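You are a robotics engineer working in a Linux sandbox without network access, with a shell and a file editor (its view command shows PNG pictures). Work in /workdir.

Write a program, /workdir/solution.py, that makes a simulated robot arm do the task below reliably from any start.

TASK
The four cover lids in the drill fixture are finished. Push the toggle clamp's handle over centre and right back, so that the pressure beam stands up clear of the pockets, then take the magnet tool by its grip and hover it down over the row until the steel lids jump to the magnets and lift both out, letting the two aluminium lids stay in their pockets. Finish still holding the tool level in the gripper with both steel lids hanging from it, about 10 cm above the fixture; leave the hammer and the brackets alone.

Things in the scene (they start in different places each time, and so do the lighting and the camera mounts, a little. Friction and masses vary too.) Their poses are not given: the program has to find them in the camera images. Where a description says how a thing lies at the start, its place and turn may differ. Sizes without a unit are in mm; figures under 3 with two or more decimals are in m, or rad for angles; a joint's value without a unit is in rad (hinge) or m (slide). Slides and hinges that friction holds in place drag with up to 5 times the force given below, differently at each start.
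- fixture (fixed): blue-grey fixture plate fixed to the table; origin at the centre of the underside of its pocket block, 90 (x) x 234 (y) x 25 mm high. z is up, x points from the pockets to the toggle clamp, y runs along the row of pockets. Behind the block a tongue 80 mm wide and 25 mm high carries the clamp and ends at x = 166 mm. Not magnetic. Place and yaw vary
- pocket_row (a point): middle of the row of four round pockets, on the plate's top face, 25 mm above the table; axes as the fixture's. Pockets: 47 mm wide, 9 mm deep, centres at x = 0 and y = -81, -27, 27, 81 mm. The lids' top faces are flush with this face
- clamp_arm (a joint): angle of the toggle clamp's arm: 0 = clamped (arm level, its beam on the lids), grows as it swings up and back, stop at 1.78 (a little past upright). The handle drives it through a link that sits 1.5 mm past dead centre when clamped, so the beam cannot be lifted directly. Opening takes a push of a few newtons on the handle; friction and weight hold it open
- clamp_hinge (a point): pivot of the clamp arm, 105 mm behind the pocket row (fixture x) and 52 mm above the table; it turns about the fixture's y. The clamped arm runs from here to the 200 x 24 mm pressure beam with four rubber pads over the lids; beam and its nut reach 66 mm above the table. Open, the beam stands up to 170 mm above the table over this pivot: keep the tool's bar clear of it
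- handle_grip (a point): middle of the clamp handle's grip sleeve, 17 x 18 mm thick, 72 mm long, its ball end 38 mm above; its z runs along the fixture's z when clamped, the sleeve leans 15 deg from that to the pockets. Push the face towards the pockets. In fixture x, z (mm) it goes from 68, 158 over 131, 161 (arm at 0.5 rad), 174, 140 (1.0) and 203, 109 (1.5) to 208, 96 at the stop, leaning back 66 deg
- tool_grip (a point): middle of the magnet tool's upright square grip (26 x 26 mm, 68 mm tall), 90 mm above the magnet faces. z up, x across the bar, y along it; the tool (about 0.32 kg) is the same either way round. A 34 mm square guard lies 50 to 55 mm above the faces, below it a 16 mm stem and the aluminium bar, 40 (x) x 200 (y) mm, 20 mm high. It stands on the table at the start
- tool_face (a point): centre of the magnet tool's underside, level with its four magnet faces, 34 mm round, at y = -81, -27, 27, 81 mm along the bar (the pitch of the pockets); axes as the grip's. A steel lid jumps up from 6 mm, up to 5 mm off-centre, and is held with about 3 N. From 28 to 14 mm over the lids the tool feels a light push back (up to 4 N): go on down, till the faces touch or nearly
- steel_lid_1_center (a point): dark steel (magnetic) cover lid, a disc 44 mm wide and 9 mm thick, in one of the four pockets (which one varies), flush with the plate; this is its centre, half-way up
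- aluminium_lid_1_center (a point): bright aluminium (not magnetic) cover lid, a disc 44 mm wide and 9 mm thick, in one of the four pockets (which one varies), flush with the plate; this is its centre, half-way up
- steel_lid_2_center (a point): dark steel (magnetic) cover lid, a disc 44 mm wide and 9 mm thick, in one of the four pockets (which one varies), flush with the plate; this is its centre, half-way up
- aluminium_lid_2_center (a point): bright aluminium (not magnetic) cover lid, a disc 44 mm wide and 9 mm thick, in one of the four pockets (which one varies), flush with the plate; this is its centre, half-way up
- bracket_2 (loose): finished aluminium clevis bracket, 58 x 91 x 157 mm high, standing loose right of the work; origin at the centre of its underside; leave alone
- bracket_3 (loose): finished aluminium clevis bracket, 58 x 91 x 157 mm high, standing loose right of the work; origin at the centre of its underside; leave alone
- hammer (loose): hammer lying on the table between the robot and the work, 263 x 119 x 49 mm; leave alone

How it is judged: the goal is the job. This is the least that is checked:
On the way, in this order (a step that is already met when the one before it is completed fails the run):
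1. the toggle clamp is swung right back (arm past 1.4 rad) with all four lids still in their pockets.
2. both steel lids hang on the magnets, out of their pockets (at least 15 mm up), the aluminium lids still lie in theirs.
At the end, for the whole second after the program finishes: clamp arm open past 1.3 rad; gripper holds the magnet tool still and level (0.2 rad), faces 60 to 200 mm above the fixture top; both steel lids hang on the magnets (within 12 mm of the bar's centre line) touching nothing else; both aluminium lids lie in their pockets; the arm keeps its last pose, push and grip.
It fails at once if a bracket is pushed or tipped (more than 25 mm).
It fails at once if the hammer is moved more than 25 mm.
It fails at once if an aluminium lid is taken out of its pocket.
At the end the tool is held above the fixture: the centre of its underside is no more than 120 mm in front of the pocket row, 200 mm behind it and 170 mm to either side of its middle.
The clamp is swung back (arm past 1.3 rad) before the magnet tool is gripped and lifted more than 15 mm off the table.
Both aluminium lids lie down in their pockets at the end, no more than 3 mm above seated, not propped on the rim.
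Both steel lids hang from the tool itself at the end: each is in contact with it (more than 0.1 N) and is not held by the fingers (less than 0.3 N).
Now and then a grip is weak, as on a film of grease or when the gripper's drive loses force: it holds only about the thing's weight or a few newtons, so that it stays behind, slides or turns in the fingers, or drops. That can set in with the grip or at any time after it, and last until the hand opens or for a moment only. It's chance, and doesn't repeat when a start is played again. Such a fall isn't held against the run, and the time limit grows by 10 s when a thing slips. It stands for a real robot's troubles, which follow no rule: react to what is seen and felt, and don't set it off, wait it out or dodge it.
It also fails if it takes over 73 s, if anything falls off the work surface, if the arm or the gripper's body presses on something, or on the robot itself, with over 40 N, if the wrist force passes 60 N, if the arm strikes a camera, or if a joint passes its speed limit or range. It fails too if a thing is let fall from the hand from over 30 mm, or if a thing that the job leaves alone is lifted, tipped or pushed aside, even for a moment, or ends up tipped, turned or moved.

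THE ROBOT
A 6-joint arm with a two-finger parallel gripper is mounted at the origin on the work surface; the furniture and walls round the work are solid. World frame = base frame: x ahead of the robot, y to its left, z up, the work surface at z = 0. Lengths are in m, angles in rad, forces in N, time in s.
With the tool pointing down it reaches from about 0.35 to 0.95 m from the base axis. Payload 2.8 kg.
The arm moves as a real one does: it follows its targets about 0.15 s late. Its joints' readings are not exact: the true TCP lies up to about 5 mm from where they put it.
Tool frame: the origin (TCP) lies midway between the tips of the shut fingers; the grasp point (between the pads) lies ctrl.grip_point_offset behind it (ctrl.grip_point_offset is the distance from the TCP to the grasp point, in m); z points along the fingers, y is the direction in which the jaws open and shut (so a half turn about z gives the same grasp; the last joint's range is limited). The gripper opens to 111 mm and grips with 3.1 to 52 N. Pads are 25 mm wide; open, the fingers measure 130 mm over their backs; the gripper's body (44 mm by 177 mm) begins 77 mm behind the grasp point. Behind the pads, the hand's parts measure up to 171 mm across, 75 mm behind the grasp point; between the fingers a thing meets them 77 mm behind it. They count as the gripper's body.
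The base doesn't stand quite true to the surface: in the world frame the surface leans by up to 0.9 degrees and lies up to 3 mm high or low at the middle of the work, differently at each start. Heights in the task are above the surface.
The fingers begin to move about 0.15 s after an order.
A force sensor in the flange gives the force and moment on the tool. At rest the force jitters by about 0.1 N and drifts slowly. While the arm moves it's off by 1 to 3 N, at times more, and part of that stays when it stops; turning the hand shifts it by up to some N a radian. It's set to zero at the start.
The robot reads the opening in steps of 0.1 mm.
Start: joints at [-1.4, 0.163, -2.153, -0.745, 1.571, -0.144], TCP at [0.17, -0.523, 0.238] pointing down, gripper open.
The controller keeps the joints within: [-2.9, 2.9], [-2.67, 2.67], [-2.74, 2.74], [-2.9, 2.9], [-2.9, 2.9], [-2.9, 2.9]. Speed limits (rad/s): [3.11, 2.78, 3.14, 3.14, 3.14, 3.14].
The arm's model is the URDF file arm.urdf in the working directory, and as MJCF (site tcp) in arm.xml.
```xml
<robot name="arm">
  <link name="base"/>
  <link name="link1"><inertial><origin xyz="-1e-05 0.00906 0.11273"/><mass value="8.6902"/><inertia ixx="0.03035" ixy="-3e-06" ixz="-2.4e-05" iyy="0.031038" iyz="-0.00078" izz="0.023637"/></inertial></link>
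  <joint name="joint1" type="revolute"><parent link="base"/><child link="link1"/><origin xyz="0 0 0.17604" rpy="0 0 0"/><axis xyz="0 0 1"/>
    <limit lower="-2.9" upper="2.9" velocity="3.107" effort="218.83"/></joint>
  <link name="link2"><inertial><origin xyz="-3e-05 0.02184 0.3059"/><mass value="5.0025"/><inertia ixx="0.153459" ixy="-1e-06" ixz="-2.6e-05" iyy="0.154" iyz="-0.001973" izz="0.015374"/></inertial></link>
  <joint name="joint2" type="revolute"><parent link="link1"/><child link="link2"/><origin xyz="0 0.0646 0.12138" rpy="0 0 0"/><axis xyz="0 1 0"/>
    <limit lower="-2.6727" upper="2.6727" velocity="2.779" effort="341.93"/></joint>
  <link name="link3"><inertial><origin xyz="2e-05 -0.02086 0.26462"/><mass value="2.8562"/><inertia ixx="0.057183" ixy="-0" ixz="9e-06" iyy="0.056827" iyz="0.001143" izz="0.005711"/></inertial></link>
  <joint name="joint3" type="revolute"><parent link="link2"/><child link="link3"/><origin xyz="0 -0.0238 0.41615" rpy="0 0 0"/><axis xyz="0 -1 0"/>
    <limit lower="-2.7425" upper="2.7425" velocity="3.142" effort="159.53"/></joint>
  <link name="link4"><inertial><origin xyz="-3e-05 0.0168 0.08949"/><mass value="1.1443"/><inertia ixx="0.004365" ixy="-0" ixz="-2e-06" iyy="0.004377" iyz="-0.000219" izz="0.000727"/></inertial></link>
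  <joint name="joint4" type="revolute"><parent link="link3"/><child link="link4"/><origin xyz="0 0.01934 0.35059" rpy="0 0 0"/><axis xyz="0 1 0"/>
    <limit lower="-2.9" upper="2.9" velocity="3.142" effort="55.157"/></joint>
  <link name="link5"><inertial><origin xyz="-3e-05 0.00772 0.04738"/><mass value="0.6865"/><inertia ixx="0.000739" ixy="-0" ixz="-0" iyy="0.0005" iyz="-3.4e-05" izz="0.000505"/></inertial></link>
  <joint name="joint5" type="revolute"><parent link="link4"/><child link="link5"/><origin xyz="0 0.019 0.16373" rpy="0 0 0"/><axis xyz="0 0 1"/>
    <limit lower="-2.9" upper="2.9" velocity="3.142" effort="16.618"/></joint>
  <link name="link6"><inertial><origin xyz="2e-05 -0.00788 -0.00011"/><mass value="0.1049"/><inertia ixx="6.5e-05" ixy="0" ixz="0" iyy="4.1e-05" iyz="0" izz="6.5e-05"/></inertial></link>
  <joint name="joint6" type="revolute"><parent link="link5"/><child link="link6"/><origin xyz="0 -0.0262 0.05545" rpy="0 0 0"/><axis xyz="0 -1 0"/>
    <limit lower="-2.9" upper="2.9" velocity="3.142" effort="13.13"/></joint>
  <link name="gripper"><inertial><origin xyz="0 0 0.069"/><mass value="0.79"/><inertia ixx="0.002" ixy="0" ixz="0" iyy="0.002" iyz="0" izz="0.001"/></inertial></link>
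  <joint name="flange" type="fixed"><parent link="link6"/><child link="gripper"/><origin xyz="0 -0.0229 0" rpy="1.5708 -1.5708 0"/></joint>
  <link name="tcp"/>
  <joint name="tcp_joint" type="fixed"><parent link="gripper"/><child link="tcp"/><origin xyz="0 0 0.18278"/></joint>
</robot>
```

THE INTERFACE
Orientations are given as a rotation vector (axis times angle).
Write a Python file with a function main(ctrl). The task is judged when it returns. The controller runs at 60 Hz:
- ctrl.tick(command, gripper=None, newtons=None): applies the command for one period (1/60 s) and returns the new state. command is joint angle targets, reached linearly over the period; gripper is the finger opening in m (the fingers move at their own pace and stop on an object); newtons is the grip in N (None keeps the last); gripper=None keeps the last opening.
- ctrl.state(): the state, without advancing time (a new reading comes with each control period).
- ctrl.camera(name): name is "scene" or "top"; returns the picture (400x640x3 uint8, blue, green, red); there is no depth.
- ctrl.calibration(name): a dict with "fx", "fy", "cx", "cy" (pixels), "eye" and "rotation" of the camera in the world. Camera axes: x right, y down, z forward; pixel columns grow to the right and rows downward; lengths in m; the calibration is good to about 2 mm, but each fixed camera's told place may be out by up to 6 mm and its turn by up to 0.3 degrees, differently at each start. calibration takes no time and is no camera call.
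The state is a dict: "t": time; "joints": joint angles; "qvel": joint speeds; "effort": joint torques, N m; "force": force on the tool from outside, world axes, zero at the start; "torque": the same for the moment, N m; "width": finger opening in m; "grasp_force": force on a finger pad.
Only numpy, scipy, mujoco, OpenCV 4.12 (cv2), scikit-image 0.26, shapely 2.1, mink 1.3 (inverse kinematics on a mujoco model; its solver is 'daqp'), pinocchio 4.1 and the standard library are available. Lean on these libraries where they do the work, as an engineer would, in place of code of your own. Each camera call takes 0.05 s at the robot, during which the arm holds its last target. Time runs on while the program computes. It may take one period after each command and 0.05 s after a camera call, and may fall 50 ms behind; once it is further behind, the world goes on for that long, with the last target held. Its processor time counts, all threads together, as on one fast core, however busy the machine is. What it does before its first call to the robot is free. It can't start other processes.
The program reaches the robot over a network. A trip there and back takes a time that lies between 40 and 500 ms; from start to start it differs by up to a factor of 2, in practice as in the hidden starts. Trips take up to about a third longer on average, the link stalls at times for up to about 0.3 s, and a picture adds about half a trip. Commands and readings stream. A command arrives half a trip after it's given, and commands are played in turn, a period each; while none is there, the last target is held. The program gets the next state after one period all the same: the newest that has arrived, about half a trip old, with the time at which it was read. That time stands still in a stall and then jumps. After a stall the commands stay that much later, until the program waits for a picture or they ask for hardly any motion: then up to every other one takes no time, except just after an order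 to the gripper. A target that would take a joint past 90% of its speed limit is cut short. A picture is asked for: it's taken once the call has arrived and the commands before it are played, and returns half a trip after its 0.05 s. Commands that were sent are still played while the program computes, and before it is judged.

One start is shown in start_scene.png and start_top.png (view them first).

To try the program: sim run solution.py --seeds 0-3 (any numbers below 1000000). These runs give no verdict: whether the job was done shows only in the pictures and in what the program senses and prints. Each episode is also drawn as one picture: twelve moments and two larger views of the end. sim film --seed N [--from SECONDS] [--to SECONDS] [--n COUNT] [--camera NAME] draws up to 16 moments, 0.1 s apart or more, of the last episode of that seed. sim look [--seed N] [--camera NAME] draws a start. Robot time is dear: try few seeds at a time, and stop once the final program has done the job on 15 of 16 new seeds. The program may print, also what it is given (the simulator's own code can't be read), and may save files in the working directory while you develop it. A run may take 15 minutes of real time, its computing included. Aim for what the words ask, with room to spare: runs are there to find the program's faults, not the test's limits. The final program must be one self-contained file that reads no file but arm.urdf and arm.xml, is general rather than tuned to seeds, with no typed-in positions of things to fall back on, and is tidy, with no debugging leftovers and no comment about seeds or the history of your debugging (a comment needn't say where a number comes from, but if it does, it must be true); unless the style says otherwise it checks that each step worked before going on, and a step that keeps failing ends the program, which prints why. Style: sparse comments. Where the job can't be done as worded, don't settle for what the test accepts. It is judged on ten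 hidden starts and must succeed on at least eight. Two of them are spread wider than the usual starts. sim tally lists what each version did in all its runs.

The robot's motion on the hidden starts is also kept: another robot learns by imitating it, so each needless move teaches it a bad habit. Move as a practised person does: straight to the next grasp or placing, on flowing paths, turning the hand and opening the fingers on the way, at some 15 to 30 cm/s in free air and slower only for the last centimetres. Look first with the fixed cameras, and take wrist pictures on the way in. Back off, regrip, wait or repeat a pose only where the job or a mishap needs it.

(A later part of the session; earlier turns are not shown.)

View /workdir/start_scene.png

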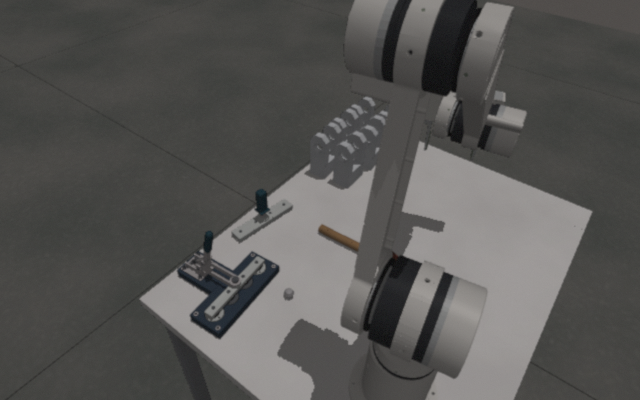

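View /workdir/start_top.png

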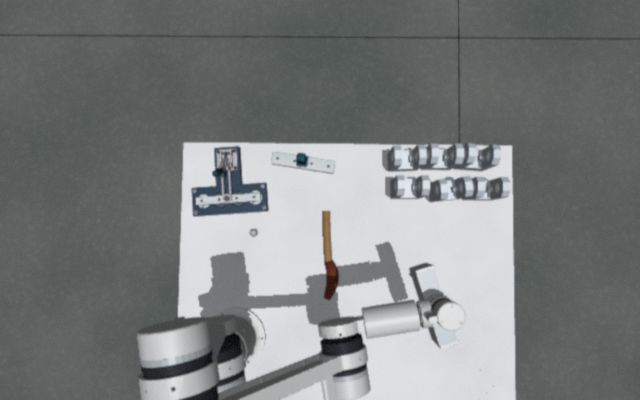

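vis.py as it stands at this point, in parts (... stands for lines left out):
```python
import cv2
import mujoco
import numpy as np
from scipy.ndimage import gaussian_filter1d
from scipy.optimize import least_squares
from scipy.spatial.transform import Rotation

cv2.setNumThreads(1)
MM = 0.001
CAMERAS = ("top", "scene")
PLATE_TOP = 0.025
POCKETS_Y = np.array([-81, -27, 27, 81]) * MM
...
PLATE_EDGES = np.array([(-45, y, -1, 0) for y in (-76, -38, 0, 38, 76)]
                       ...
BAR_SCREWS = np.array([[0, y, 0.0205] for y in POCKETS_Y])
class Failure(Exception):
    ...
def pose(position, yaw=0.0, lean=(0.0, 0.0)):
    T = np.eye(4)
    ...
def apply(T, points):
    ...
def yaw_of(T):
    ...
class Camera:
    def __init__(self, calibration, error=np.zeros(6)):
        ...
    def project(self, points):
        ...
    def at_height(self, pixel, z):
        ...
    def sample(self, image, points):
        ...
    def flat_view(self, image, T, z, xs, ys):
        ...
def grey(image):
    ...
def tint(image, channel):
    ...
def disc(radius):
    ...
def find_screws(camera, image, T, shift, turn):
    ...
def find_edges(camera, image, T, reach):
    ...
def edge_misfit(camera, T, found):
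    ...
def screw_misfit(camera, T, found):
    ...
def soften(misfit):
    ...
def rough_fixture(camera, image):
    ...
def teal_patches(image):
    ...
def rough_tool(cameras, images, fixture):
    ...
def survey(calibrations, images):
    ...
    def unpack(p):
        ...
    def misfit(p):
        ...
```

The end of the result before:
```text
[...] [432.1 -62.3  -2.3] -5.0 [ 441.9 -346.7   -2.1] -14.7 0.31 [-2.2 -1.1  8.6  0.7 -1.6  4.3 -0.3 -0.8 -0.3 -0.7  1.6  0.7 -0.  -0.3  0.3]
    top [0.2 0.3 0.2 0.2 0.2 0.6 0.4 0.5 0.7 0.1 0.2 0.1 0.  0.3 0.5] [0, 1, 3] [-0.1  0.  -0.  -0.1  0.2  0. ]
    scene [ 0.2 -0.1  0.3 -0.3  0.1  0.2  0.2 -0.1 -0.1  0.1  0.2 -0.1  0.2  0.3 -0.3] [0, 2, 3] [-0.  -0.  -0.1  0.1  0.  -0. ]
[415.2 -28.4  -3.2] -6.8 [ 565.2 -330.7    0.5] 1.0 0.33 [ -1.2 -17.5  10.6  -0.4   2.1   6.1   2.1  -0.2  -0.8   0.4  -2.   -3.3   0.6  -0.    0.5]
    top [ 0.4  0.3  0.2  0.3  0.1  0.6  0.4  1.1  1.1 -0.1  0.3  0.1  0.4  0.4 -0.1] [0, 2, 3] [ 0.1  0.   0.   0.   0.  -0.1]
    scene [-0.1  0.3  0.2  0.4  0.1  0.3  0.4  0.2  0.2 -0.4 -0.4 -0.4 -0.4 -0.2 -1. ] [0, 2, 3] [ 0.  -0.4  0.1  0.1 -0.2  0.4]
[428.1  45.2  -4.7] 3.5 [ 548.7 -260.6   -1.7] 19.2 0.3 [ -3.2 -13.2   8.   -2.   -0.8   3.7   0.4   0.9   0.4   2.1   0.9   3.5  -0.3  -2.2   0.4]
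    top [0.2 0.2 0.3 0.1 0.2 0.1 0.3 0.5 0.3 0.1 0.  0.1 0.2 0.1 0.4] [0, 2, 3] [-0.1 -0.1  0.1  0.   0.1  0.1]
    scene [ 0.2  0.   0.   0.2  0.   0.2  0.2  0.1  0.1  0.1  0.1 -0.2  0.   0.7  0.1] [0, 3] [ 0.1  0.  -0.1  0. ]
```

```bash
cd /workdir; sed -i 's/^import mujoco/import mink\nimport mujoco/' vis.py; cat > mot.py <<'E'


class Arm:
    """Moves the downward-pointing hand. A hand pose is (x, y, z, yaw); the jaws open along its y."""

    def __init__(self, ctrl):
        self.ctrl = ctrl
        self.kinematics = mink.Configuration(mujoco.MjModel.from_xml_path("arm.xml"))
        self.task = mink.FrameTask("tcp", "site", position_cost=1.0, orientation_cost=0.3)
        self.state = ctrl.state()
        self.joints = np.array(self.state["joints"])
        self.target = self.hand(self.joints)

    def hand(self, joints):
        self.kinematics.update(joints)
        T = self.kinematics.get_transform_frame_to_world("tcp", "site").as_matrix()
        return np.append(T[:3, 3], np.arctan2(-T[1, 0], -T[0, 0]))

    def step(self, target, gripper=None, newtons=None):
        T = pose(target[:3], target[3]) @ np.diag([-1.0, 1, -1, 1])
        self.task.set_target(mink.SE3.from_matrix(T))
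        self.kinematics.update(self.joints)
        for _ in range(2):
            self.kinematics.integrate_inplace(mink.solve_ik(self.kinematics, [self.task], 1, "daqp", damping=1e-6), 1)
        self.joints, self.target = self.kinematics.q, np.array(target)
        self.state = self.ctrl.tick(self.joints, gripper, newtons)

    def move(self, legs, blend=0.5, until=None):
        points = [self.target]
        for goal, speed in legs:
            gap = goal - points[-1]
            seconds = max(np.linalg.norm(gap[:3]) / speed, abs(gap[3]) / 1.2)
            points += list(np.linspace(points[-1], goal, int(seconds * 60) + 2)[1:])
        window = np.hanning(int(blend * 60) + 2)[1:-1]
        padded = np.pad(points, ((len(window) - 1,) * 2, (0, 0)), mode="edge")
        for target in np.column_stack([np.convolve(c, window / window.sum(), "valid") for c in padded.T]):
            self.step(target)
            if until and until():
                return True
        return False

    def wait(self, seconds, gripper=None, newtons=None):
        for _ in range(int(seconds * 60)):
            self.step(self.target, gripper, newtons)
            gripper=newtons=None
E
cat > exp.py <<'E'

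import pickle,time
np.set_printoptions(precision=4,suppress=True,linewidth=200)
def at(T,x,y,z): return np.append(apply(T,np.array([x,y,z])*MM),yaw_of(T))
def main(ctrl):
    log=[];pics={}
    arm=Arm(ctrl)
    st=arm.step
    def step(t,g=None,n=None):
        st(t,g,n); s=arm.state; log.append([s['t'],*t,*arm.hand(s['joints']),*s['force'],*s['torque'],s['width'],s['grasp_force']])
    arm.step=step
    def look(k):
        pics[k]={n:ctrl.camera(n) for n in CAMERAS}; print(k,ctrl.state()['t'],len(log)); return pics[k]
    cal={n:ctrl.calibration(n) for n in CAMERAS}
    cams,F,T=survey(cal,look('start'))
    print(arm.target,F[:3,3],T[:3,3])
    arm.step(arm.target,0.006,20)
    th=np.radians(np.linspace(0,62,9))
    lean=np.radians([-15,15,40,60,66]);C=np.array([[68,158],[131,161],[174,140],[203,109],[208,96]])
    legs=[(at(F,-30,0,185),.3),(at(F,20,0,172),.2),(at(F,50,0,172),.06)]
    for a in th:
        b=np.interp(a,np.radians([-15,66]),np.radians([-19.2,66.9]))
        c=np.array([105+112*np.sin(b),52+112*np.cos(b)])
        p=c+10*np.array([np.sin(a),np.cos(a)])-9*np.array([np.cos(a),-np.sin(a)])-[12.5,0]
        legs.append((at(F,p[0],0,p[1]),.1))
    arm.move(legs); arm.wait(.4); look('short')
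    f0=arm.state['force']
    print(arm.move([(at(F,p[0]+8,0,p[1]-22),.008)],.1,lambda:np.linalg.norm(arm.state['force']-f0)>8))
    arm.wait(.5);look('stop')
    arm.move([(at(F,p[0],0,205),.2),(at(T,0,0,190),.3)]);arm.step(arm.target,.06)
    arm.wait(.5)
    arm.move([(at(T,0,0,80),.15)]);arm.wait(.3);look('pre')
    arm.wait(1,0,35);look('grip')
    arm.move([(at(T,0,0,270),.2),(at(F,-10,-60,270),.25),(at(F,0,0,80+25+40),.2)]);arm.wait(.5);look('hover')
    f0=arm.state['force']
    arm.move([(at(F,0,0,80+25-8),.012)],.1,lambda:arm.state['force'][2]-f0[2]>8);arm.wait(.5);look('down')
    arm.move([(at(F,0,0,80+25+100),.1)]);arm.wait(.5);look('end')
    pickle.dump(dict(log=np.array(log),pics=pics,cal=cal),open('data/e_%d.pkl'%time.time_ns(),'wb'))
E
cat vis.py mot.py exp.py > run.py; sim run run.py --seeds 0-1
```

```text
seed 0: ran (25.22 s, 0.28 s of it while the program computed)
  peaks (forces smoothed over 0.04 s; joint_speed as a share of its limit): {'wrist_N': 44.66, 'joint_speed': 0.57}
  printed:
    start 0.2667 0
    [ 0.1702 -0.5225  0.2378  1.8856] [0.4302 0.0499 0.0011] [ 0.4984 -0.3585 -0.001 ]
    short 6.3833 331
    False
    stop 10.225 543
    pre 15.0083 812
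    grip 16.3083 872
    hover 20.7333 1119
    down 21.8917 1171
    end 23.8917 1270
seed 1: ran (27.37 s, 0.28 s of it while the program computed)
  peaks (forces smoothed over 0.04 s; joint_speed as a share of its limit): {'wrist_N': 18.26, 'joint_speed': 0.54}
  printed:
    start 0.3167 0
    [ 0.1702 -0.5225  0.2378  1.8856] [ 0.4217  0.0494 -0.0045] [ 0.52   -0.3203 -0.0028]
    short 6.5 331
    True
    stop 9.0417 462
    pre 13.85 728
    grip 15.2333 788
    hover 19.5833 1027
    down 23.6667 1250
    end 26.0333 1369
seed 0 drawn, picture: /workdir/pics/film_14_0.png
seed 1 drawn, picture: /workdir/pics/film_14_1.png
2 run
```

View /workdir/pics/film_14_0.png

```bash
cd /workdir; python -c "import matplotlib; print(matplotlib.__version__)"; cat > t3.py <<'E'
import pickle,glob,numpy as np,cv2
np.set_printoptions(precision=1,suppress=True,linewidth=200)
E=[pickle.load(open(f,'rb')) for f in sorted(glob.glob('data/e_*.pkl'))]
for e in E:
    L=e['log']
    for i in range(150,len(L),10): r=L[i]; print(i,'%.2f'%r[0],r[1:4]*1e3,r[5:8]*1e3,r[9:12],(r[12:15]*100).round(),'%.1f %.1f'%(r[15]*1e3,r[16]))
E
python t3.py
```

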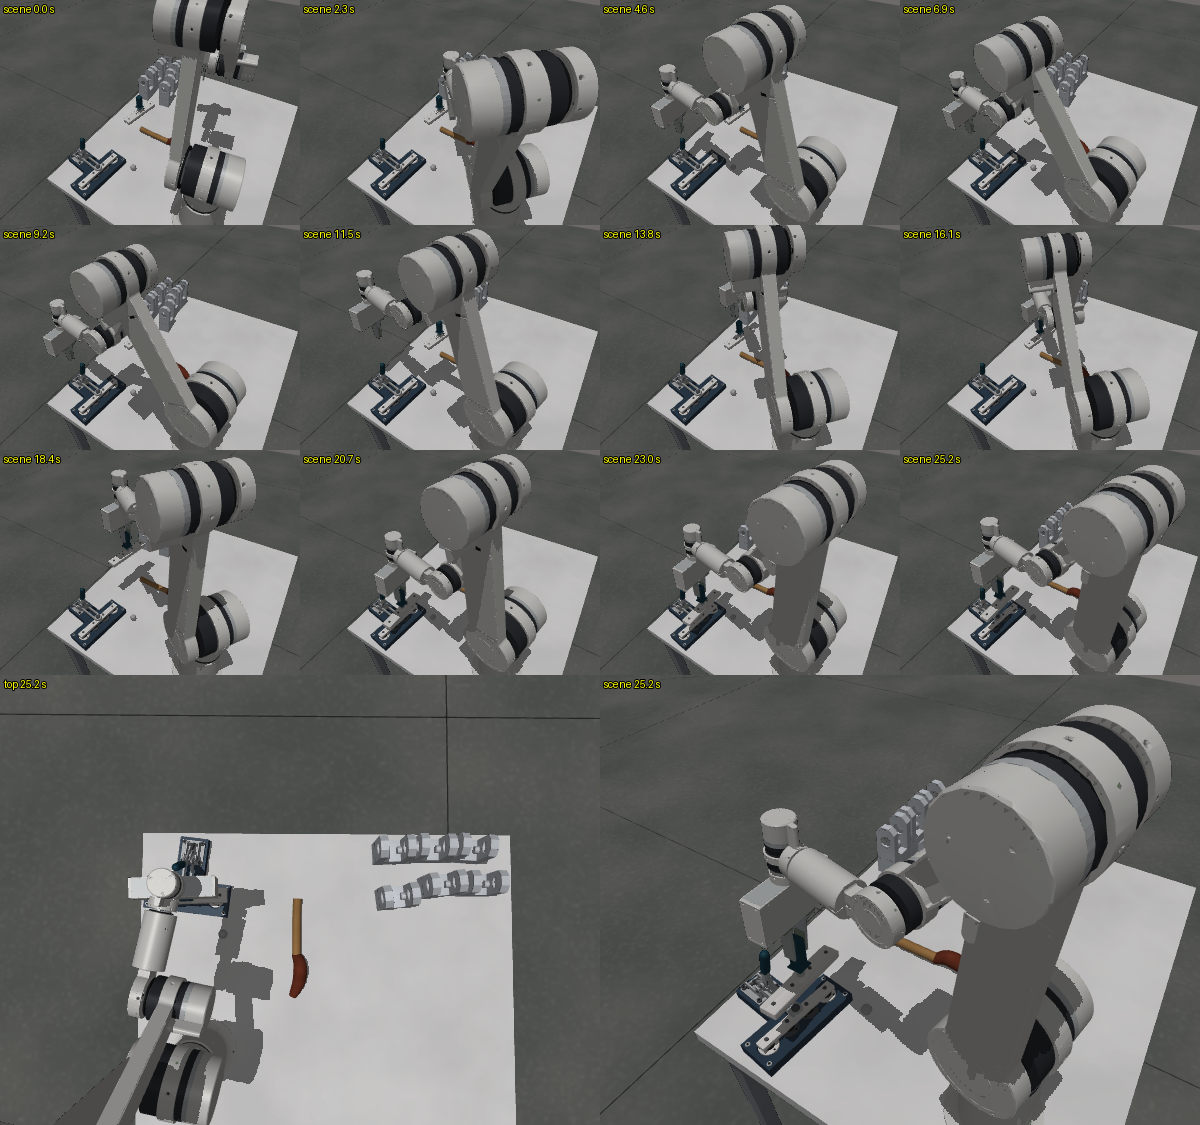

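```text
150 3.08 [430.4  48.9 178.6] [386.    8.2 187.4] [  7.8 -14.2   0.6] [-54. -25.  10.] 6.0 0.0
160 3.23 [452.6  46.6 173.7] [406.6  13.1 183.4] [  8.1 -16.7  -0.6] [-60. -26.   8.] 6.0 0.0
170 3.40 [464.5  45.2 172.9] [430.9  12.3 175.7] [  7.3 -16.6   0.3] [-62. -28.   8.] 6.0 0.0
180 3.57 [474.6  43.9 172.9] [448.3  11.3 172.3] [  7.9 -17.2  -0.6] [-61. -28.   7.] 6.0 0.0
190 3.73 [487.   42.4 173.2] [462.7  10.6 174.6] [  7.8 -15.9  -0.4] [-61. -26.   8.] 6.0 0.0
200 3.90 [502.3  40.6 174.1] [475.5   9.9 175.3] [  7.9 -16.4  -1.2] [-60. -25.   7.] 6.0 0.0
210 4.06 [518.1  38.6 174.7] [488.3   9.1 174.5] [  7.9 -15.9   0.7] [-60. -26.   6.] 6.0 0.0
220 4.23 [533.9  36.7 174.1] [504.7   7.9 174.8] [  8.  -16.8   0.1] [-61. -25.   8.] 6.0 0.0
230 4.40 [549.4  34.9 171.5] [520.6   6.3 174.8] [  6.8 -15.3  -0.1] [-61. -26.   8.] 6.0 0.0
240 4.57 [564.5  33.  166.9] [536.3   4.7 173.1] [  8.5 -15.4  -0.8] [-61. -27.   7.] 6.0 0.0
250 4.73 [578.8  31.3 160.4] [551.7   3.2 169.3] [  8.5 -16.3   0.5] [-60. -27.   8.] 6.0 0.0
260 4.90 [592.2  29.7 152. ] [566.3   1.9 163.5] [  8.5 -16.1   0.2] [-60. -26.   9.] 6.0 0.0
270 5.07 [604.4  28.3 142. ] [579.    0.8 154.8] [  8.3 -16.4  -1.3] [-58. -29.   7.] 6.0 0.0
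280 5.23 [615.2  27.  130.5] [592.5  -0.5 146.1] [  8.4 -16.5  -0.1] [-59. -29.   7.] 6.0 0.0
290 5.40 [623.2  26.1 120. ] [604.6  -1.6 135.8] [  7.3 -14.8  -1.3] [-62. -26.   8.] 6.0 0.0
300 5.57 [626.   25.8 116.1] [614.3  -2.5 124.2] [  7.5 -16.3   0.4] [-61. -29.   8.] 6.0 0.0
310 5.73 [626.1  25.7 115.9] [619.3  -2.9 116.2] [  8.9 -16.    0.6] [-59. -29.   7.] 6.0 0.0
320 5.90 [626.1  25.7 115.9] [621.1  -3.1 116. ] [  8.1 -15.8   0.1] [-59. -28.   8.] 6.0 0.0
330 6.06 [626.1  25.7 115.9] [621.4  -3.2 116.2] [  8.2 -15.5  -0.2] [-59. -27.   8.] 6.0 0.0
340 6.54 [626.4  25.7 115.1] [621.4  -3.2 116.2] [  8.1 -15.4  -0.3] [-59. -27.   7.] 6.0 0.0
350 6.72 [626.8  25.7 113.8] [621.8  -3.2 116. ] [  8.6 -15.6   0.1] [-59. -27.   8.] 6.0 0.0
360 6.88 [627.2  25.6 112.6] [622.   -3.3 114.3] [  8.1 -15.3   0.1] [-59. -26.   8.] 6.0 0.0
370 7.05 [627.7  25.6 111.3] [622.4  -3.3 112.9] [  8.  -15.8   0. ] [-58. -28.   7.] 6.0 0.0
380 7.22 [628.1  25.5 110.1] [622.9  -3.4 111.7] [  7.8 -15.2  -0.2] [-58. -28.   7.] 6.0 0.0
390 7.39 [628.6  25.5 108.8] [623.3  -3.5 110.4] [  8.  -15.4   0.3] [-58. -28.   7.] 6.0 0.0
400 7.55 [629.   25.4 107.6] [623.8  -3.5 109.2] [  8.4 -15.4  -0. ] [-60. -28.   8.] 6.0 0.0
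410 7.72 [629.5  25.4 106.3] [624.2  -3.6 108. ] [  8.6 -15.3  -0.3] [-59. -30.   9.] 6.0 0.0
420 7.88 [629.9  25.3 105.1] [624.6  -3.1 106.7] [  8.3 -15.6   0.3] [-58. -30.   9.] 6.0 0.0
430 8.04 [630.4  25.3 103.8] [625.1  -3.1 105.5] [  8.1 -15.2  -0.2] [-58. -29.   9.] 6.0 0.0
440 8.22 [630.8  25.2 102.6] [625.5  -3.2 104.2] [  7.9 -15.4   0.3] [-60. -28.   8.] 6.0 0.0
450 8.38 [631.2  25.2 101.3] [626.   -3.3 102.9] [  7.8 -15.5   0.3] [-59. -25.   8.] 6.0 0.0
460 8.55 [631.7  25.1 100.1] [626.4  -3.4 101.7] [  8.  -15.6  -0.1] [-59. -27.   9.] 6.0 0.0
470 8.72 [632.1  25.1  98.8] [626.9  -3.4 100.4] [  8.5 -15.5   0.2] [-60. -28.   7.] 6.0 0.0
480 8.89 [632.6  25.   97.6] [627.4  -3.5  99.1] [  7.9 -15.6   0.1] [-60. -28.   8.] 6.0 0.0
490 9.05 [633.   25.   96.3] [627.8  -3.6  97.9] [  7.6 -16.1  -0.1] [-61. -28.   7.] 6.0 0.0
500 9.22 [633.5  24.9  95.1] [628.2  -3.6  96.6] [  7.7 -15.9  -0.3] [-60. -26.   8.] 6.0 0.0
510 9.38 [633.9  24.9  93.9] [628.7  -3.7  95.4] [  8.3 -15.4  -0. ] [-59. -28.   9.] 6.0 0.0
520 9.55 [633.9  24.9  93.9] [629.1  -3.8  94.2] [  8.2 -15.6  -0.2] [-60. -28.   8.] 6.0 0.0
530 9.72 [633.9  24.9  93.9] [629.2  -3.8  93.7] [  7.9 -15.8  -0.1] [-61. -28.   8.] 6.0 0.0
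540 9.88 [633.9  24.9  93.9] [629.2  -3.8  93.8] [  8.1 -16.   -0.3] [-60. -27.   8.] 6.0 0.0
550 10.36 [633.8  24.9  94.5] [629.2  -3.8  93.8] [  8.1 -16.    0. ] [-61. -29.   7.] 6.0 0.0
560 10.53 [633.1  24.9 106.1] [629.2  -3.8  93.8] [  8.2 -15.7  -0.1] [-60. -29.   8.] 6.0 0.0
570 10.69 [631.2  25.1 134.7] [627.7  -3.6  96.6] [  9.1 -16.   -0.4] [-60. -28.  10.] 6.0 0.0
580 10.86 [629.1  25.1 167.2] [627.   -3.4 122.3] [  7.4 -16.6  -1.1] [-60. -28.   8.] 6.0 0.0
590 11.03 [624.8  17.7 194.3] [626.1  -3.3 156.3] [  8.7 -16.8   0.5] [-60. -28.   8.] 6.0 0.0
600 11.19 [613.3 -15.1 202.8] [623.2  -3.9 186.7] [  7.1 -13.8  -0.7] [-52. -29.   8.] 6.0 0.0
610 11.36 [597.9 -61.4 201.2] [617.8 -25.2 205.6] [  8.3 -16.2   1.4] [-54. -32.   8.] 6.0 0.0
620 11.53 [ 582.4 -108.3  199.3] [600.1 -62.7 202.5] [  7.1 -16.9  -1.9] [-59. -25.  10.] 6.0 0.0
630 11.69 [ 566.9 -155.2  197.4] [ 585.7 -101.8  200. ] [  6.8 -18.9   1.6] [-60. -26.  12.] 6.0 0.0
640 11.86 [ 551.5 -202.1  195.5] [ 572.7 -141.2  198.1] [  5.4 -18.5   0.8] [-58. -25.  11.] 6.0 0.0
650 12.03 [ 536.  -249.   193.5] [ 558.3 -185.9  197.1] [  7.1 -18.8  -1. ] [-60. -24.  14.] 6.0 0.0
660 12.19 [ 520.5 -295.9  191.6] [ 541.5 -232.2  197.3] [  6.9 -19.    0.7] [-63. -24.  13.] 6.0 0.0
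670 12.35 [ 506.4 -338.4  189.9] [ 525.3 -275.6  194.3] [  7.8 -16.7  -0.9] [-61. -22.  12.] 6.0 0.0
680 12.53 [ 500.  -357.8  189.1] [ 510.9 -323.1  193.2] [  5.8 -16.4   0. ] [-66. -20.  14.] 6.0 0.0
690 12.69 [ 499.5 -359.3  189. ] [ 502.  -351.4  191.9] [  5.7 -19.3   0. ] [-66. -20.  12.] 6.0 0.0
700 12.86 [ 499.5 -359.3  189. ] [ 499.9 -357.8  189.8] [  6.5 -18.2  -0.2] [-64. -22.  14.] 6.0 0.0
710 13.03 [ 499.5 -359.3  189. ] [ 500.  -358.4  189.7] [  6.9 -18.5   0.1] [-63. -22.  13.] 18.3 0.0
720 13.19 [ 499.5 -359.3  189. ] [ 499.8 -358.8  189.3] [  6.9 -17.9   0.2] [-62. -23.  14.] 38.6 0.0
730 13.36 [ 499.5 -359.3  187.3] [ 499.6 -359.1  189.1] [  6.5 -18.1   0.1] [-64. -22.  14.] 57.5 0.0
740 13.53 [ 499.4 -359.2  174.1] [ 499.4 -359.1  187.9] [  6.4 -17.3   0.1] [-63. -22.  14.] 59.9 0.0
750 13.69 [ 499.3 -359.1  150.3] [ 501.9 -361.4  182.3] [  7.  -17.8   1.5] [-65. -25.  13.] 60.0 0.0
760 13.86 [ 499.1 -359.   125.3] [ 501.1 -360.7  159.6] [  5.4 -18.1   0.4] [-62. -22.  14.] 60.0 0.0
770 14.03 [ 499.  -358.9  100.6] [ 500.7 -360.5  134. ] [  5.2 -18.9   0.3] [-63. -22.  14.] 60.0 0.0
780 14.19 [ 498.9 -358.8   83.1] [ 500.5 -360.3  108.9] [  6.2 -18.3   0.1] [-64. -22.  13.] 60.0 0.0
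790 14.35 [ 498.9 -358.8   79. ] [ 499.8 -359.7   88. ] [  6.9 -18.3  -0.3] [-64. -25.  14.] 60.0 0.0
800 14.53 [ 498.9 -358.8   79. ] [ 498.9 -358.9   78.9] [  6.4 -18.2   0.3] [-63. -22.  13.] 60.0 0.0
810 14.69 [ 498.9 -358.8   79. ] [ 499.2 -359.2   79.4] [  6.4 -18.3   0.1] [-61. -22.  13.] 60.0 0.0
820 15.16 [ 498.9 -358.8   79. ] [ 498.9 -358.9   79.2] [  6.5 -18.3  -0.1] [-63. -21.  14.] 60.0 0.0
830 15.33 [ 498.9 -358.8   79. ] [ 498.9 -358.9   79.2] [  6.6 -18.3   0.1] [-61. -22.  12.] 51.4 0.0
840 15.49 [ 498.9 -358.8   79. ] [ 498.9 -358.9   79.2] [  6.6 -18.4  -0.1] [-64. -23.  13.] 32.5 0.0
850 15.66 [ 498.9 -358.8   79. ] [ 498.9 -358.9   79.1] [  6.7 -18.9   0.3] [-39. -27.  13.] 25.9 35.0
860 15.82 [ 498.9 -358.8   79. ] [ 498.9 -358.9   79.1] [  6.5 -18.9   0.5] [-39. -25.  13.] 25.9 35.0
870 16.00 [ 498.9 -358.8   79. ] [ 498.9 -358.9   79.1] [  6.8 -18.9   0.7] [-39. -26.  13.] 25.9 35.0
880 16.40 [ 498.9 -358.8   80.1] [ 498.9 -358.9   79.1] [  6.4 -19.    0.6] [-39. -25.  12.] 25.9 35.0
890 16.62 [ 498.9 -358.9   93.5] [ 498.9 -358.8   79.1] [  6.7 -18.9   0.6] [-43. -26.  13.] 25.9 30.5
900 16.79 [ 499.1 -359.   123.2] [ 498.7 -358.7   79.7] [  7.2 -19.   -2.1] [-48. -35.   8.] 25.9 30.5
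910 16.96 [ 499.3 -359.1  156. ] [ 496.  -356.2   94. ] [  6.2 -19.2  -4.7] [-63. -24.  13.] 25.9 35.0
920 17.13 [ 499.5 -359.3  188.7] [ 495.6 -355.8  126.8] [  6.4 -17.6  -1.8] [-62. -23.  14.] 25.9 35.0
930 17.29 [ 499.7 -359.4  221.5] [ 496.3 -356.5  158.4] [  5.7 -18.1  -3.9] [-62. -23.  14.] 25.9 35.0
940 17.46 [ 499.2 -356.8  252. ] [ 496.7 -356.8  190.9] [  6.5 -18.   -5. ] [-63. -23.  15.] 25.9 35.0
950 17.63 [ 494.1 -335.5  267.6] [ 496.9 -357.1  224.9] [  7.  -16.6  -4.8] [-64. -24.  15.] 25.9 35.0
960 17.79 [ 484.8 -297.2  269.3] [ 493.7 -353.5  250.5] [  5.7 -19.3  -4.1] [-60. -11.  14.] 25.9 35.0
970 17.96 [ 475.  -257.   269.6] [ 489.7 -332.   266.9] [  5.5 -17.   -1.2] [-73. -24.  13.] 25.9 35.0
980 18.12 [ 465.2 -216.8  269.8] [ 479.4 -292.2  267.1] [  6.  -18.6  -4.3] [-62. -23.  14.] 25.9 35.0
990 18.30 [ 455.4 -176.5  270. ] [ 468.8 -249.4  266.8] [  8.1 -18.7  -3. ] [-64. -24.  15.] 25.9 35.0
1000 18.46 [ 445.6 -136.3  270.3] [ 459.9 -211.2  267.2] [  6.2 -18.6  -3.7] [-61. -25.  14.] 25.9 35.0
1010 18.62 [435.8 -96.1 270.5] [ 451.4 -173.3  268.1] [  6.2 -16.4  -3.5] [-61. -20.  13.] 25.9 35.0
1020 18.79 [426.  -55.9 270.7] [ 443.1 -131.9  270.3] [  7.6 -18.   -1.7] [-63. -25.  14.] 25.9 35.0
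1030 18.96 [418.4 -19.9 266.1] [432.9 -93.5 270.5] [  7.3 -16.8  -3.4] [-62. -22.  13.] 25.9 35.0
1040 19.12 [418.2   2.  245.3] [421.6 -60.6 270.4] [  5.8 -19.   -2.4] [-64. -20.  12.] 25.9 35.0
1050 19.29 [421.9  16.4 216. ] [412.4 -32.7 261.6] [  5.8 -16.6  -3.7] [-52. -13.  11.] 25.9 35.0
1060 19.46 [425.8  30.4 186.2] [413.4 -18.  242.3] [  6.5 -16.1  -3. ] [-63. -22.  10.] 25.9 35.0
1070 19.62 [429.4  43.1 159.3] [416.1  -7.6 211.5] [  7.6 -15.3  -3.7] [-66. -22.   9.] 25.9 35.0
1080 19.79 [431.   48.8 147.1] [419.6   2.2 181.7] [  7.1 -16.   -4.2] [-68. -26.   8.] 25.9 35.0
1090 19.97 [431.1  49.3 146.1] [421.2  10.5 155. ] [  8.1 -17.   -4. ] [-66. -26.   9.] 25.9 35.0
1100 20.13 [431.1  49.3 146.1] [426.2  11.8 149.9] [  2.1 -23.1  30. ] [-95. 123.  34.] 26.0 35.0
1110 20.29 [431.1  49.3 146.1] [426.5  12.2 150. ] [  4.6 -21.7  20.1] [-109.   52.   20.] 25.9 34.9
1120 20.77 [431.1  49.3 146.1] [426.4  12.2 150. ] [  4.8 -21.5  19. ] [-112.   50.   20.] 25.9 34.9
1130 20.93 [431.1  49.3 144.4] [426.4  12.3 150. ] [  4.7 -21.3  18.2] [-109.   49.   18.] 25.9 34.9
1140 21.10 [431.1  49.3 142.4] [427.1  12.2 149.9] [  2.1 -21.5  28.8] [-65. 122.  35.] 26.0 35.1
1150 21.27 [431.1  49.3 142.4] [428.9  11.9 149.6] [  2.3 -22.6  40.1] [-56. 111.  29.] 26.0 35.2
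1160 21.43 [431.1  49.3 142.4] [429.5  11.8 149.4] [  1.3 -22.9  43.5] [-38. 132.  35.] 26.0 35.3
1170 21.61 [431.1  49.3 142.4] [429.5  11.8 149.4] [  0.9 -22.7  42.4] [-34. 136.  36.] 26.0 35.2
1180 22.07 [431.1  49.3 143.2] [429.5  11.8 149.4] [  1.4 -22.7  42.7] [-33. 137.  37.] 26.0 35.2
1190 22.15 [431.1  49.3 150.9] [429.5  11.8 149.4] [  0.7 -22.5  42.4] [-33. 136.  37.] 26.0 35.2
1200 22.39 [431.2  49.2 166.1] [429.2  11.9 149.5] [  3.8 -22.9  37.1] [-69.  60.  20.] 26.0 35.1
1210 22.57 [431.3  49.1 182.4] [426.7  12.5 149.7] [ 13.9 -21.   22.7] [ -81. -210.  -23.] 26.0 34.9
1220 22.73 [431.4  49.1 197.6] [418.4  14.6 154.1] [  6.7 -15.6  -4. ] [-67. -18.   9.] 25.9 34.8
1230 22.90 [431.5  49.  205.3] [419.6  14.3 171. ] [  7.9 -15.1  -3.9] [-70. -29.   9.] 25.9 34.8
1240 23.07 [431.5  49.  206.1] [420.1  14.2 187.1] [  6.8 -16.   -2.6] [-71. -30.   9.] 25.9 34.8
1250 23.23 [431.5  49.  206.1] [420.8  14.1 199.2] [  7.3 -15.7  -3.5] [-74. -24.   8.] 25.9 34.8
1260 23.40 [431.5  49.  206.1] [422.8  14.6 203.9] [  8.  -15.9  -3.7] [-70. -28.   6.] 25.9 34.8
150 3.12 [425.8  50.9 172.3] [380.8  14.6 183.2] [-10.1   2.    0.5] [ 7.  7. -3.] 6.0 0.0
160 3.27 [446.7  53.2 167.7] [400.9  36.1 177.6] [-11.5   3.6  -0.9] [ 6.  9. -1.] 6.0 0.0
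170 3.44 [457.8  54.3 167. ] [427.1  41.  169.6] [-10.8   2.1   1.4] [-0.  3. -2.] 6.0 0.0
180 3.62 [467.6  55.3 166.9] [445.7  42.6 165.9] [-10.9   2.3  -1.5] [ 0.  4. -1.] 6.0 0.0
190 3.78 [479.8  56.6 167.1] [459.8  44.  168.3] [-12.4   3.3   0. ] [-2. 34.  1.] 6.0 0.8
200 3.95 [495.1  58.2 167.9] [472.   45.1 169.2] [-13.7   2.   -0.8] [-1. 26. -1.] 6.0 0.5
210 4.12 [511.   59.9 168.4] [484.8  46.4 168.3] [-14.2   2.2   3.5] [ 3. 63.  4.] 6.0 1.6
220 4.28 [526.8  61.5 167.7] [500.2  47.7 168.5] [-15.    3.1   3.5] [13. 76.  3.] 6.0 2.0
230 4.45 [542.3  63.1 165. ] [516.   49.2 168.6] [-15.3   4.    4.5] [43. 71.  7.] 6.0 2.0
240 4.62 [557.4  64.6 160.3] [531.5  50.5 167. ] [-14.3   5.    3.6] [61. 69.  7.] 6.0 1.9
250 4.78 [571.7  66.1 153.6] [546.9  51.7 163.4] [-14.2   4.9   2.4] [65. 62.  8.] 6.0 1.8
260 4.95 [585.1  67.4 145.2] [561.6  52.8 157.9] [-14.4   4.1   2.7] [62. 49.  6.] 6.0 1.7
270 5.12 [597.2  68.6 135.1] [575.   53.7 150. ] [-11.9   3.2   5. ] [29. 16.  1.] 6.0 1.7
280 5.28 [607.9  69.6 123.5] [587.7  54.9 140.7] [-12.9   3.    2.4] [34. 25.  2.] 6.0 1.5
290 5.45 [615.9  70.4 112.9] [599.5  56.  130.2] [-12.6   3.8   1.6] [39. 37.  4.] 6.0 1.2
300 5.62 [618.6  70.7 109. ] [609.6  56.9 118.6] [-13.2   4.9   1.3] [41. 37.  3.] 6.0 1.0
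310 5.78 [618.7  70.7 108.8] [615.4  57.3 110.1] [-12.4   4.1   0.9] [30. 25.  2.] 6.0 0.7
320 5.95 [618.7  70.7 108.8] [617.5  57.3 108.6] [-12.7   2.4   0. ] [-2. 23.  0.] 6.0 0.4
330 6.12 [618.7  70.7 108.8] [618.2  57.3 109.1] [-11.7   2.3  -0.1] [-2. 11. -3.] 6.0 0.1
340 6.67 [619.   70.7 108. ] [618.2  57.3 109.1] [-11.8   2.1   0.3] [-3. 10. -1.] 6.0 0.1
350 6.83 [619.5  70.7 106.8] [618.2  57.3 109. ] [-12.1   2.3   0.1] [-1. 12. -2.] 6.0 0.2
360 6.99 [619.9  70.8 105.5] [618.9  57.3 107.7] [-11.7   2.3   1. ] [ 1. 17.  0.] 6.0 0.7
370 7.17 [620.3  70.8 104.3] [619.4  57.9 106.2] [-11.1   1.2   1.4] [-21.  -2.  -3.] 6.0 0.7
380 7.33 [620.8  70.8 103. ] [619.8  57.9 105.1] [-10.9   1.9   1.9] [-1. -9. -3.] 6.0 0.7
390 7.49 [621.2  70.9 101.7] [620.   57.9 103.7] [-10.8   2.1   1.9] [ 4. -7. -3.] 6.0 0.7
400 7.66 [621.6  70.9 100.5] [620.4  57.9 102.4] [-11.3   2.1   2.1] [ 7. -8. -2.] 6.0 0.7
410 7.83 [622.1  71.   99.2] [620.8  57.9 101. ] [-10.9   2.7   2.1] [10. -6. -2.] 6.0 0.7
420 8.00 [622.5  71.   98. ] [621.2  57.9  99.8] [-10.8   2.9   2.9] [16. -2. -1.] 6.0 1.0
430 8.17 [622.9  71.   96.7] [621.9  57.9  98.9] [-14.    3.4   7.4] [37. 62.  5.] 6.0 3.9
440 8.33 [623.   71.   96.6] [622.5  58.   98. ] [-17.9   3.5  12.3] [ 50. 129.  10.] 6.0 6.8
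450 8.49 [623.   71.   96.6] [622.9  58.   97.5] [-19.7   3.4  14.9] [ 46. 168.  15.] 6.0 8.5
460 8.67 [623.   71.   96.6] [622.9  58.   97.5] [-20.5   3.4  15.1] [ 46. 173.  16.] 6.0 8.5
470 9.19 [623.   71.   97.6] [622.9  58.   97.5] [-20.4   3.3  15. ] [ 46. 174.  16.] 6.0 8.5
480 9.37 [622.5  71.1 111.1] [622.9  58.   97.5] [-20.1   3.2  15.1] [ 46. 174.  15.] 6.0 8.5
490 9.53 [621.6  71.2 140.6] [621.7  58.   99.5] [-14.8   2.1   2.2] [-2. 68.  5.] 6.0 2.1
500 9.70 [620.4  70.3 172.6] [620.5  58.1 120.9] [-10.3   1.8   0. ] [-2.  4. -0.] 6.0 0.0
510 9.86 [615.5  53.3 193.2] [621.2  58.1 152.5] [-10.4   1.6   0.2] [-3.  4. -1.] 6.0 0.0
520 10.03 [604.9  11.2 196.1] [618.6  56.5 181.5] [-10.8   3.   -0.4] [ 8.  8. -1.] 6.0 0.0
530 10.19 [592.8 -37.  194.8] [614.8  31.2 196.8] [-10.7   4.6   2.5] [ 2.  2. -3.] 6.0 0.0
540 10.37 [580.8 -85.1 193.5] [599.8 -12.9 194.3] [-10.7   2.5   1. ] [ 3.  5. -3.] 6.0 0.0
550 10.53 [ 568.8 -133.3  192.2] [587.6 -60.7 192.4] [-11.2   2.   -1.1] [ 0.  5. -2.] 6.0 0.0
560 10.70 [ 556.7 -181.5  190.9] [ 575.7 -109.   191.3] [-11.6   2.3   1.2] [-1.  6. -2.] 6.0 0.0
570 10.87 [ 544.7 -229.6  189.6] [ 563.8 -157.3  191. ] [-13.4   3.2   0.3] [-1.  5. -3.] 6.0 0.0
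580 11.03 [ 532.8 -277.2  188.3] [ 549.1 -204.   190.3] [-12.8   2.    1.4] [ 2.  8. -3.] 6.0 0.0
590 11.20 [ 524.4 -310.9  187.4] [ 537.9 -252.2  190. ] [-11.8   3.3   0.9] [-0.  5. -2.] 6.0 0.0
600 11.37 [ 522.5 -318.7  187.2] [ 528.4 -294.5  189.5] [-10.5   2.8   1.2] [-6.  9. -4.] 6.0 0.0
610 11.53 [ 522.4 -318.7  187.2] [ 523.  -314.4  188. ] [-11.2   1.4  -0.1] [-4.  6. -1.] 6.0 0.0
620 11.70 [ 522.4 -318.7  187.2] [ 522.7 -317.4  187.6] [-11.4   2.5  -0.4] [ 2.  6. -1.] 7.4 0.0
630 11.87 [ 522.4 -318.7  187.2] [ 522.8 -318.   187.7] [-11.4   2.7  -0.1] [ 1.  6. -2.] 25.3 0.0
640 12.03 [ 522.4 -318.7  187. ] [ 522.6 -318.4  187.3] [-10.7   2.5  -0. ] [ 1.  7. -2.] 45.7 0.0
650 12.20 [ 522.4 -318.8  180.9] [ 522.5 -318.6  187.2] [-11.1   2.9  -0.3] [ 0.  7. -3.] 59.2 0.0
660 12.37 [ 522.1 -318.9  161.4] [ 522.1 -318.5  184.5] [-11.8   2.7  -0.8] [ 5.  9. -2.] 59.9 0.0
670 12.53 [ 521.8 -319.1  137.1] [ 524.8 -320.9  174.3] [-11.6   2.3   1.5] [ 0.  6. -3.] 60.0 0.0
680 12.70 [ 521.5 -319.3  112.6] [ 523.7 -320.4  149.6] [-11.8   2.4   2.3] [ 2.  6. -1.] 60.0 0.0
690 12.86 [ 521.2 -319.5   89.9] [ 523.3 -320.6  125.9] [-11.3   2.7  -0.2] [ 0.  7. -3.] 60.0 0.0
700 13.03 [ 521.  -319.6   78.4] [ 522.8 -320.7  101.6] [-12.2   3.    0.8] [ 0.  6. -2.] 60.0 0.0
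710 13.20 [ 521.  -319.6   77.2] [ 521.6 -320.1   81.6] [-11.5   2.6   0.6] [ 1.  6. -2.] 60.0 0.0
720 13.37 [ 521.  -319.6   77.2] [ 521.2 -319.8   77.2] [-10.8   3.    0.6] [ 2.  5. -4.] 60.0 0.0
730 13.90 [ 521.  -319.6   77.2] [ 521.1 -319.7   77.4] [-11.    3.    0.2] [ 3.  6. -3.] 60.0 0.0
740 14.06 [ 521.  -319.6   77.2] [ 521.1 -319.7   77.4] [-10.8   2.9  -0.2] [ 1.  6. -2.] 60.0 0.0
750 14.23 [ 521.  -319.6   77.2] [ 521.  -319.7   77.3] [-10.9   2.8   0.1] [ 3.  7. -1.] 46.7 0.0
760 14.40 [ 521.  -319.6   77.2] [ 521.  -319.8   77.4] [-10.9   2.1   0.7] [-26.   3.  -2.] 26.4 1.0
770 14.57 [ 521.  -319.6   77.2] [ 521.1 -319.7   77.4] [-11.1   2.4   0.3] [12.  2. -2.] 25.9 35.0
780 14.72 [ 521.  -319.6   77.2] [ 521.1 -319.7   77.4] [-10.8   2.6   0.1] [12.  2. -3.] 25.9 35.0
790 15.28 [ 521.  -319.6   77.2] [ 521.1 -319.7   77.4] [-10.8   2.3  -0.1] [12.  1. -1.] 25.9 35.0
800 15.45 [ 521.1 -319.6   81.3] [ 521.1 -319.7   77.4] [-10.7   2.3   0.2] [12.  1. -3.] 25.9 35.0
810 15.61 [ 521.3 -319.4  102.4] [ 521.1 -319.7   77.4] [-10.5   2.4  -1.4] [ 6. -2. -4.] 25.9 35.0
820 15.78 [ 521.8 -319.1  134.5] [ 519.7 -318.6   81.8] [-10.9   2.9  -6.7] [-1.  2. -2.] 25.9 35.0
830 15.95 [ 522.2 -318.9  167.3] [ 517.2 -316.6  102.9] [-11.3   2.3  -5. ] [ 6. 12.  0.] 25.9 35.0
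840 16.12 [ 522.6 -318.6  200. ] [ 517.9 -317.2  136. ] [-12.2   1.4  -5.7] [-2.  2. -4.] 25.9 35.0
850 16.28 [ 523.  -318.2  232.7] [ 518.4 -317.6  169. ] [-11.2   3.2  -5.3] [ 1.  4. -3.] 25.9 35.0
860 16.45 [ 520.7 -310.1  258.8] [ 518.7 -317.8  201.4] [-11.1   3.2  -5. ] [ 2.  4. -3.] 25.9 35.0
870 16.61 [ 511.1 -280.7  266.8] [ 518.5 -317.7  231.7] [-10.4   1.7  -4.7] [-2.  1. -2.] 25.9 35.0
880 16.77 [ 498.3 -241.8  266.9] [ 515.4 -309.8  256.9] [-10.5   1.   -3.6] [-20.  -1.  -2.] 25.9 35.0
890 16.95 [ 485.4 -202.7  266.7] [ 506.5 -278.6  266.3] [-11.3   1.8  -2. ] [-2.  5. -3.] 25.9 35.0
900 17.10 [ 472.5 -163.6  266.6] [ 493.7 -242.6  264.8] [-11.5   3.2  -4.7] [ 2.  4. -2.] 25.9 35.0
910 17.28 [ 459.6 -124.5  266.4] [ 479.8 -199.5  264.8] [-10.4   1.5  -5.1] [-1.  5. -1.] 25.9 35.0
920 17.45 [446.7 -85.4 266.3] [ 467.3 -160.4  264.7] [-11.4   3.   -2.9] [ 2.  7. -2.] 25.9 35.0
930 17.62 [433.9 -46.4 265.9] [ 455.4 -121.6  265.4] [-12.2   3.3  -5.1] [ 2.  5. -1.] 25.9 35.0
940 17.77 [424.3 -13.5 258.4] [445.1 -85.  267. ] [-12.1   2.1  -4.1] [-1.  3. -1.] 25.9 35.0
950 17.95 [422.1   5.7 234.5] [432.6 -44.8 266.1] [-11.2   3.4  -4.5] [ 6.  3. -2.] 25.9 35.0
960 18.12 [422.5  20.  204.7] [423.3 -14.4 255.9] [-10.9   3.2  -3.2] [ 8. 16. -0.] 25.9 35.0
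970 18.28 [423.   34.2 174.9] [422.7   3.9 234. ] [-11.3   4.1  -3.1] [ 4.  9. -1.] 25.9 35.0
980 18.45 [423.4  46.1 149.8] [422.7  17.1 202.7] [-12.2   3.9  -3.8] [ 4.  9. -1.] 25.9 35.0
990 18.62 [423.6  50.4 140.8] [423.   27.3 173. ] [-11.1   3.4  -4.2] [ 1.  6. -0.] 25.9 35.0
1000 18.78 [423.6  50.6 140.5] [421.8  34.8 148.8] [-12.8   4.   -4.2] [ 1.  6. -1.] 25.9 35.0
1010 18.95 [423.6  50.6 140.5] [422.2  38.2 141.6] [-10.9   2.4  -4.9] [-2.  6.  1.] 25.9 35.0
1020 19.12 [423.6  50.6 140.5] [423.5  40.5 142.8] [-11.6   2.1  -4.7] [-2.  6.  0.] 25.9 35.0
1030 19.66 [423.6  50.6 140.3] [422.8  42.3 140.6] [-11.3   2.   -4.2] [-2.  5. -1.] 25.9 35.0
1040 19.82 [423.6  50.6 138.4] [422.8  42.3 140.5] [-11.1   2.1  -4.4] [-5.  6. -0.] 25.9 35.0
1050 19.98 [423.6  50.6 136.4] [422.9  42.3 139.5] [-11.7   2.4  -4.1] [-4.  5.  0.] 25.9 35.0
1060 20.15 [423.5  50.5 134.4] [422.6  42.3 137.1] [-12.    2.4  -4. ] [-9. 14. -4.] 25.9 35.0
1070 20.32 [423.5  50.5 132.4] [422.7  42.3 135.1] [-11.9   2.5  -3.5] [-11.  25.  -5.] 25.9 35.0
1080 20.48 [423.5  50.5 130.4] [422.6  42.3 133.3] [-12.5   2.2  -3.2] [-19.  43. -10.] 25.9 35.0
1090 20.66 [423.4  50.5 128.4] [423.1  42.3 131.6] [-12.1   1.8   0.6] [-27.  23.  -5.] 25.9 35.0
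1100 20.81 [423.4  50.5 126.4] [423.   42.3 129.7] [-12.1   1.7  -0.1] [-28.  18.  -3.] 25.9 35.0
1110 20.99 [423.4  50.5 124.4] [422.8  42.3 127.4] [-11.6   2.4   0.5] [-29.  17.  -4.] 25.9 35.0
1120 21.16 [423.4  50.4 122.4] [422.7  42.3 125.3] [-11.5   2.3   0.3] [-29.  15.  -4.] 25.9 35.0
1130 21.32 [423.3  50.4 120.4] [422.7  42.3 123.5] [-12.1   2.1   1.9] [-34.  18.  -7.] 25.9 35.0
1140 21.48 [423.3  50.4 118.4] [422.5  42.3 121.4] [-11.7   2.6   0.3] [-27.  13.  -2.] 25.9 35.0
1150 21.66 [423.3  50.4 116.4] [422.3  42.3 119.1] [-11.5   2.6  -0.7] [-20.   9.  -3.] 25.9 35.0
1160 21.82 [423.3  50.4 114.4] [422.2  42.4 117. ] [-11.3   2.7  -1.7] [-12.  10.  -2.] 25.9 35.0
1170 21.99 [423.2  50.4 112.4] [422.2  42.4 115. ] [-11.8   2.3  -3.4] [-7. 10. -2.] 25.9 35.0
1180 22.16 [423.2  50.3 110.4] [422.1  42.4 113. ] [-11.3   2.7  -4.8] [ 0. 13. -2.] 25.9 35.0
1190 22.32 [423.2  50.3 108.4] [422.1  42.4 111. ] [-11.8   2.5  -6.2] [-4. 20. -9.] 25.9 35.0
1200 22.49 [423.2  50.3 106.4] [422.1  42.4 109.1] [-12.3   2.2  -4.6] [-2. 34. -6.] 25.9 35.0
1210 22.65 [423.1  50.3 104.4] [422.2  42.4 107.2] [-12.9   2.2  -4.9] [-3. 39. -9.] 25.9 35.0
1220 22.82 [423.1  50.3 102.6] [423.   42.3 106. ] [-13.8   4.8   5.6] [-25.  78. -21.] 25.9 35.0
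1230 22.99 [423.1  50.3 102.6] [424.1  42.2 104.9] [-14.2   8.9  13.3] [ 14.  82. -15.] 25.9 35.2
1240 23.16 [423.1  50.3 102.6] [424.4  42.4 104.4] [-15.9   9.8  16.8] [ 27. 112. -26.] 25.9 35.4
1250 23.69 [423.1  50.3 102.6] [424.5  42.4 104.4] [-16.    9.5  15.3] [ 16. 112. -24.] 25.9 35.4
1260 23.86 [423.1  50.3 103.7] [424.5  42.4 104.4] [-16.3   9.5  15.5] [ 15. 111. -25.] 25.9 35.4
1270 24.02 [423.2  50.4 112.5] [424.5  42.4 104.4] [-16.    9.6  15.3] [ 15. 113. -25.] 25.9 35.4
1280 24.19 [423.4  50.5 128.3] [421.9  42.5 105.1] [-9.6  1.2  1.2] [-84. -44.   8.] 25.9 35.1
1290 24.36 [423.7  50.6 144.9] [417.5  43.  114.9] [-9.3  0.8 -7.3] [-18. -51.   5.] 25.9 35.0
1300 24.52 [423.9  50.8 161.5] [418.2  42.9 131.8] [-10.1   3.   -7.1] [12.  1. -2.] 25.9 35.0
1310 24.68 [424.1  50.9 178. ] [418.7  42.9 147.5] [-10.9   3.2  -6. ] [ 3.  6. -1.] 25.9 35.0
1320 24.86 [424.3  51.  193.1] [419.2  42.8 164.6] [-10.8   2.4  -5.5] [2. 4. 0.] 25.9 35.0
1330 25.02 [424.4  51.1 199.9] [419.8  42.8 180.6] [-10.5   2.3  -5.7] [ 3.  7. -1.] 25.9 35.0
1340 25.19 [424.4  51.1 200.4] [420.6  42.7 192.5] [-10.8   2.2  -5.5] [ 4. 10. -2.] 25.9 35.0
1350 25.36 [424.4  51.1 200.4] [422.2  42.5 197.7] [-11.3   2.9  -6.1] [ 3.  4. -2.] 25.9 35.0
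1360 25.52 [424.4  51.1 200.4] [422.7  42.5 198.6] [-11.6   2.7  -6.4] [ 3.  5. -1.] 25.9 35.0
Traceback (most recent call last):
  File "<string>", line 1, in <module>
    import matplotlib; print(matplotlib.__version__)
    ^^^^^^^^^^^^^^^^^
ModuleNotFoundError: No module named 'matplotlib'
```

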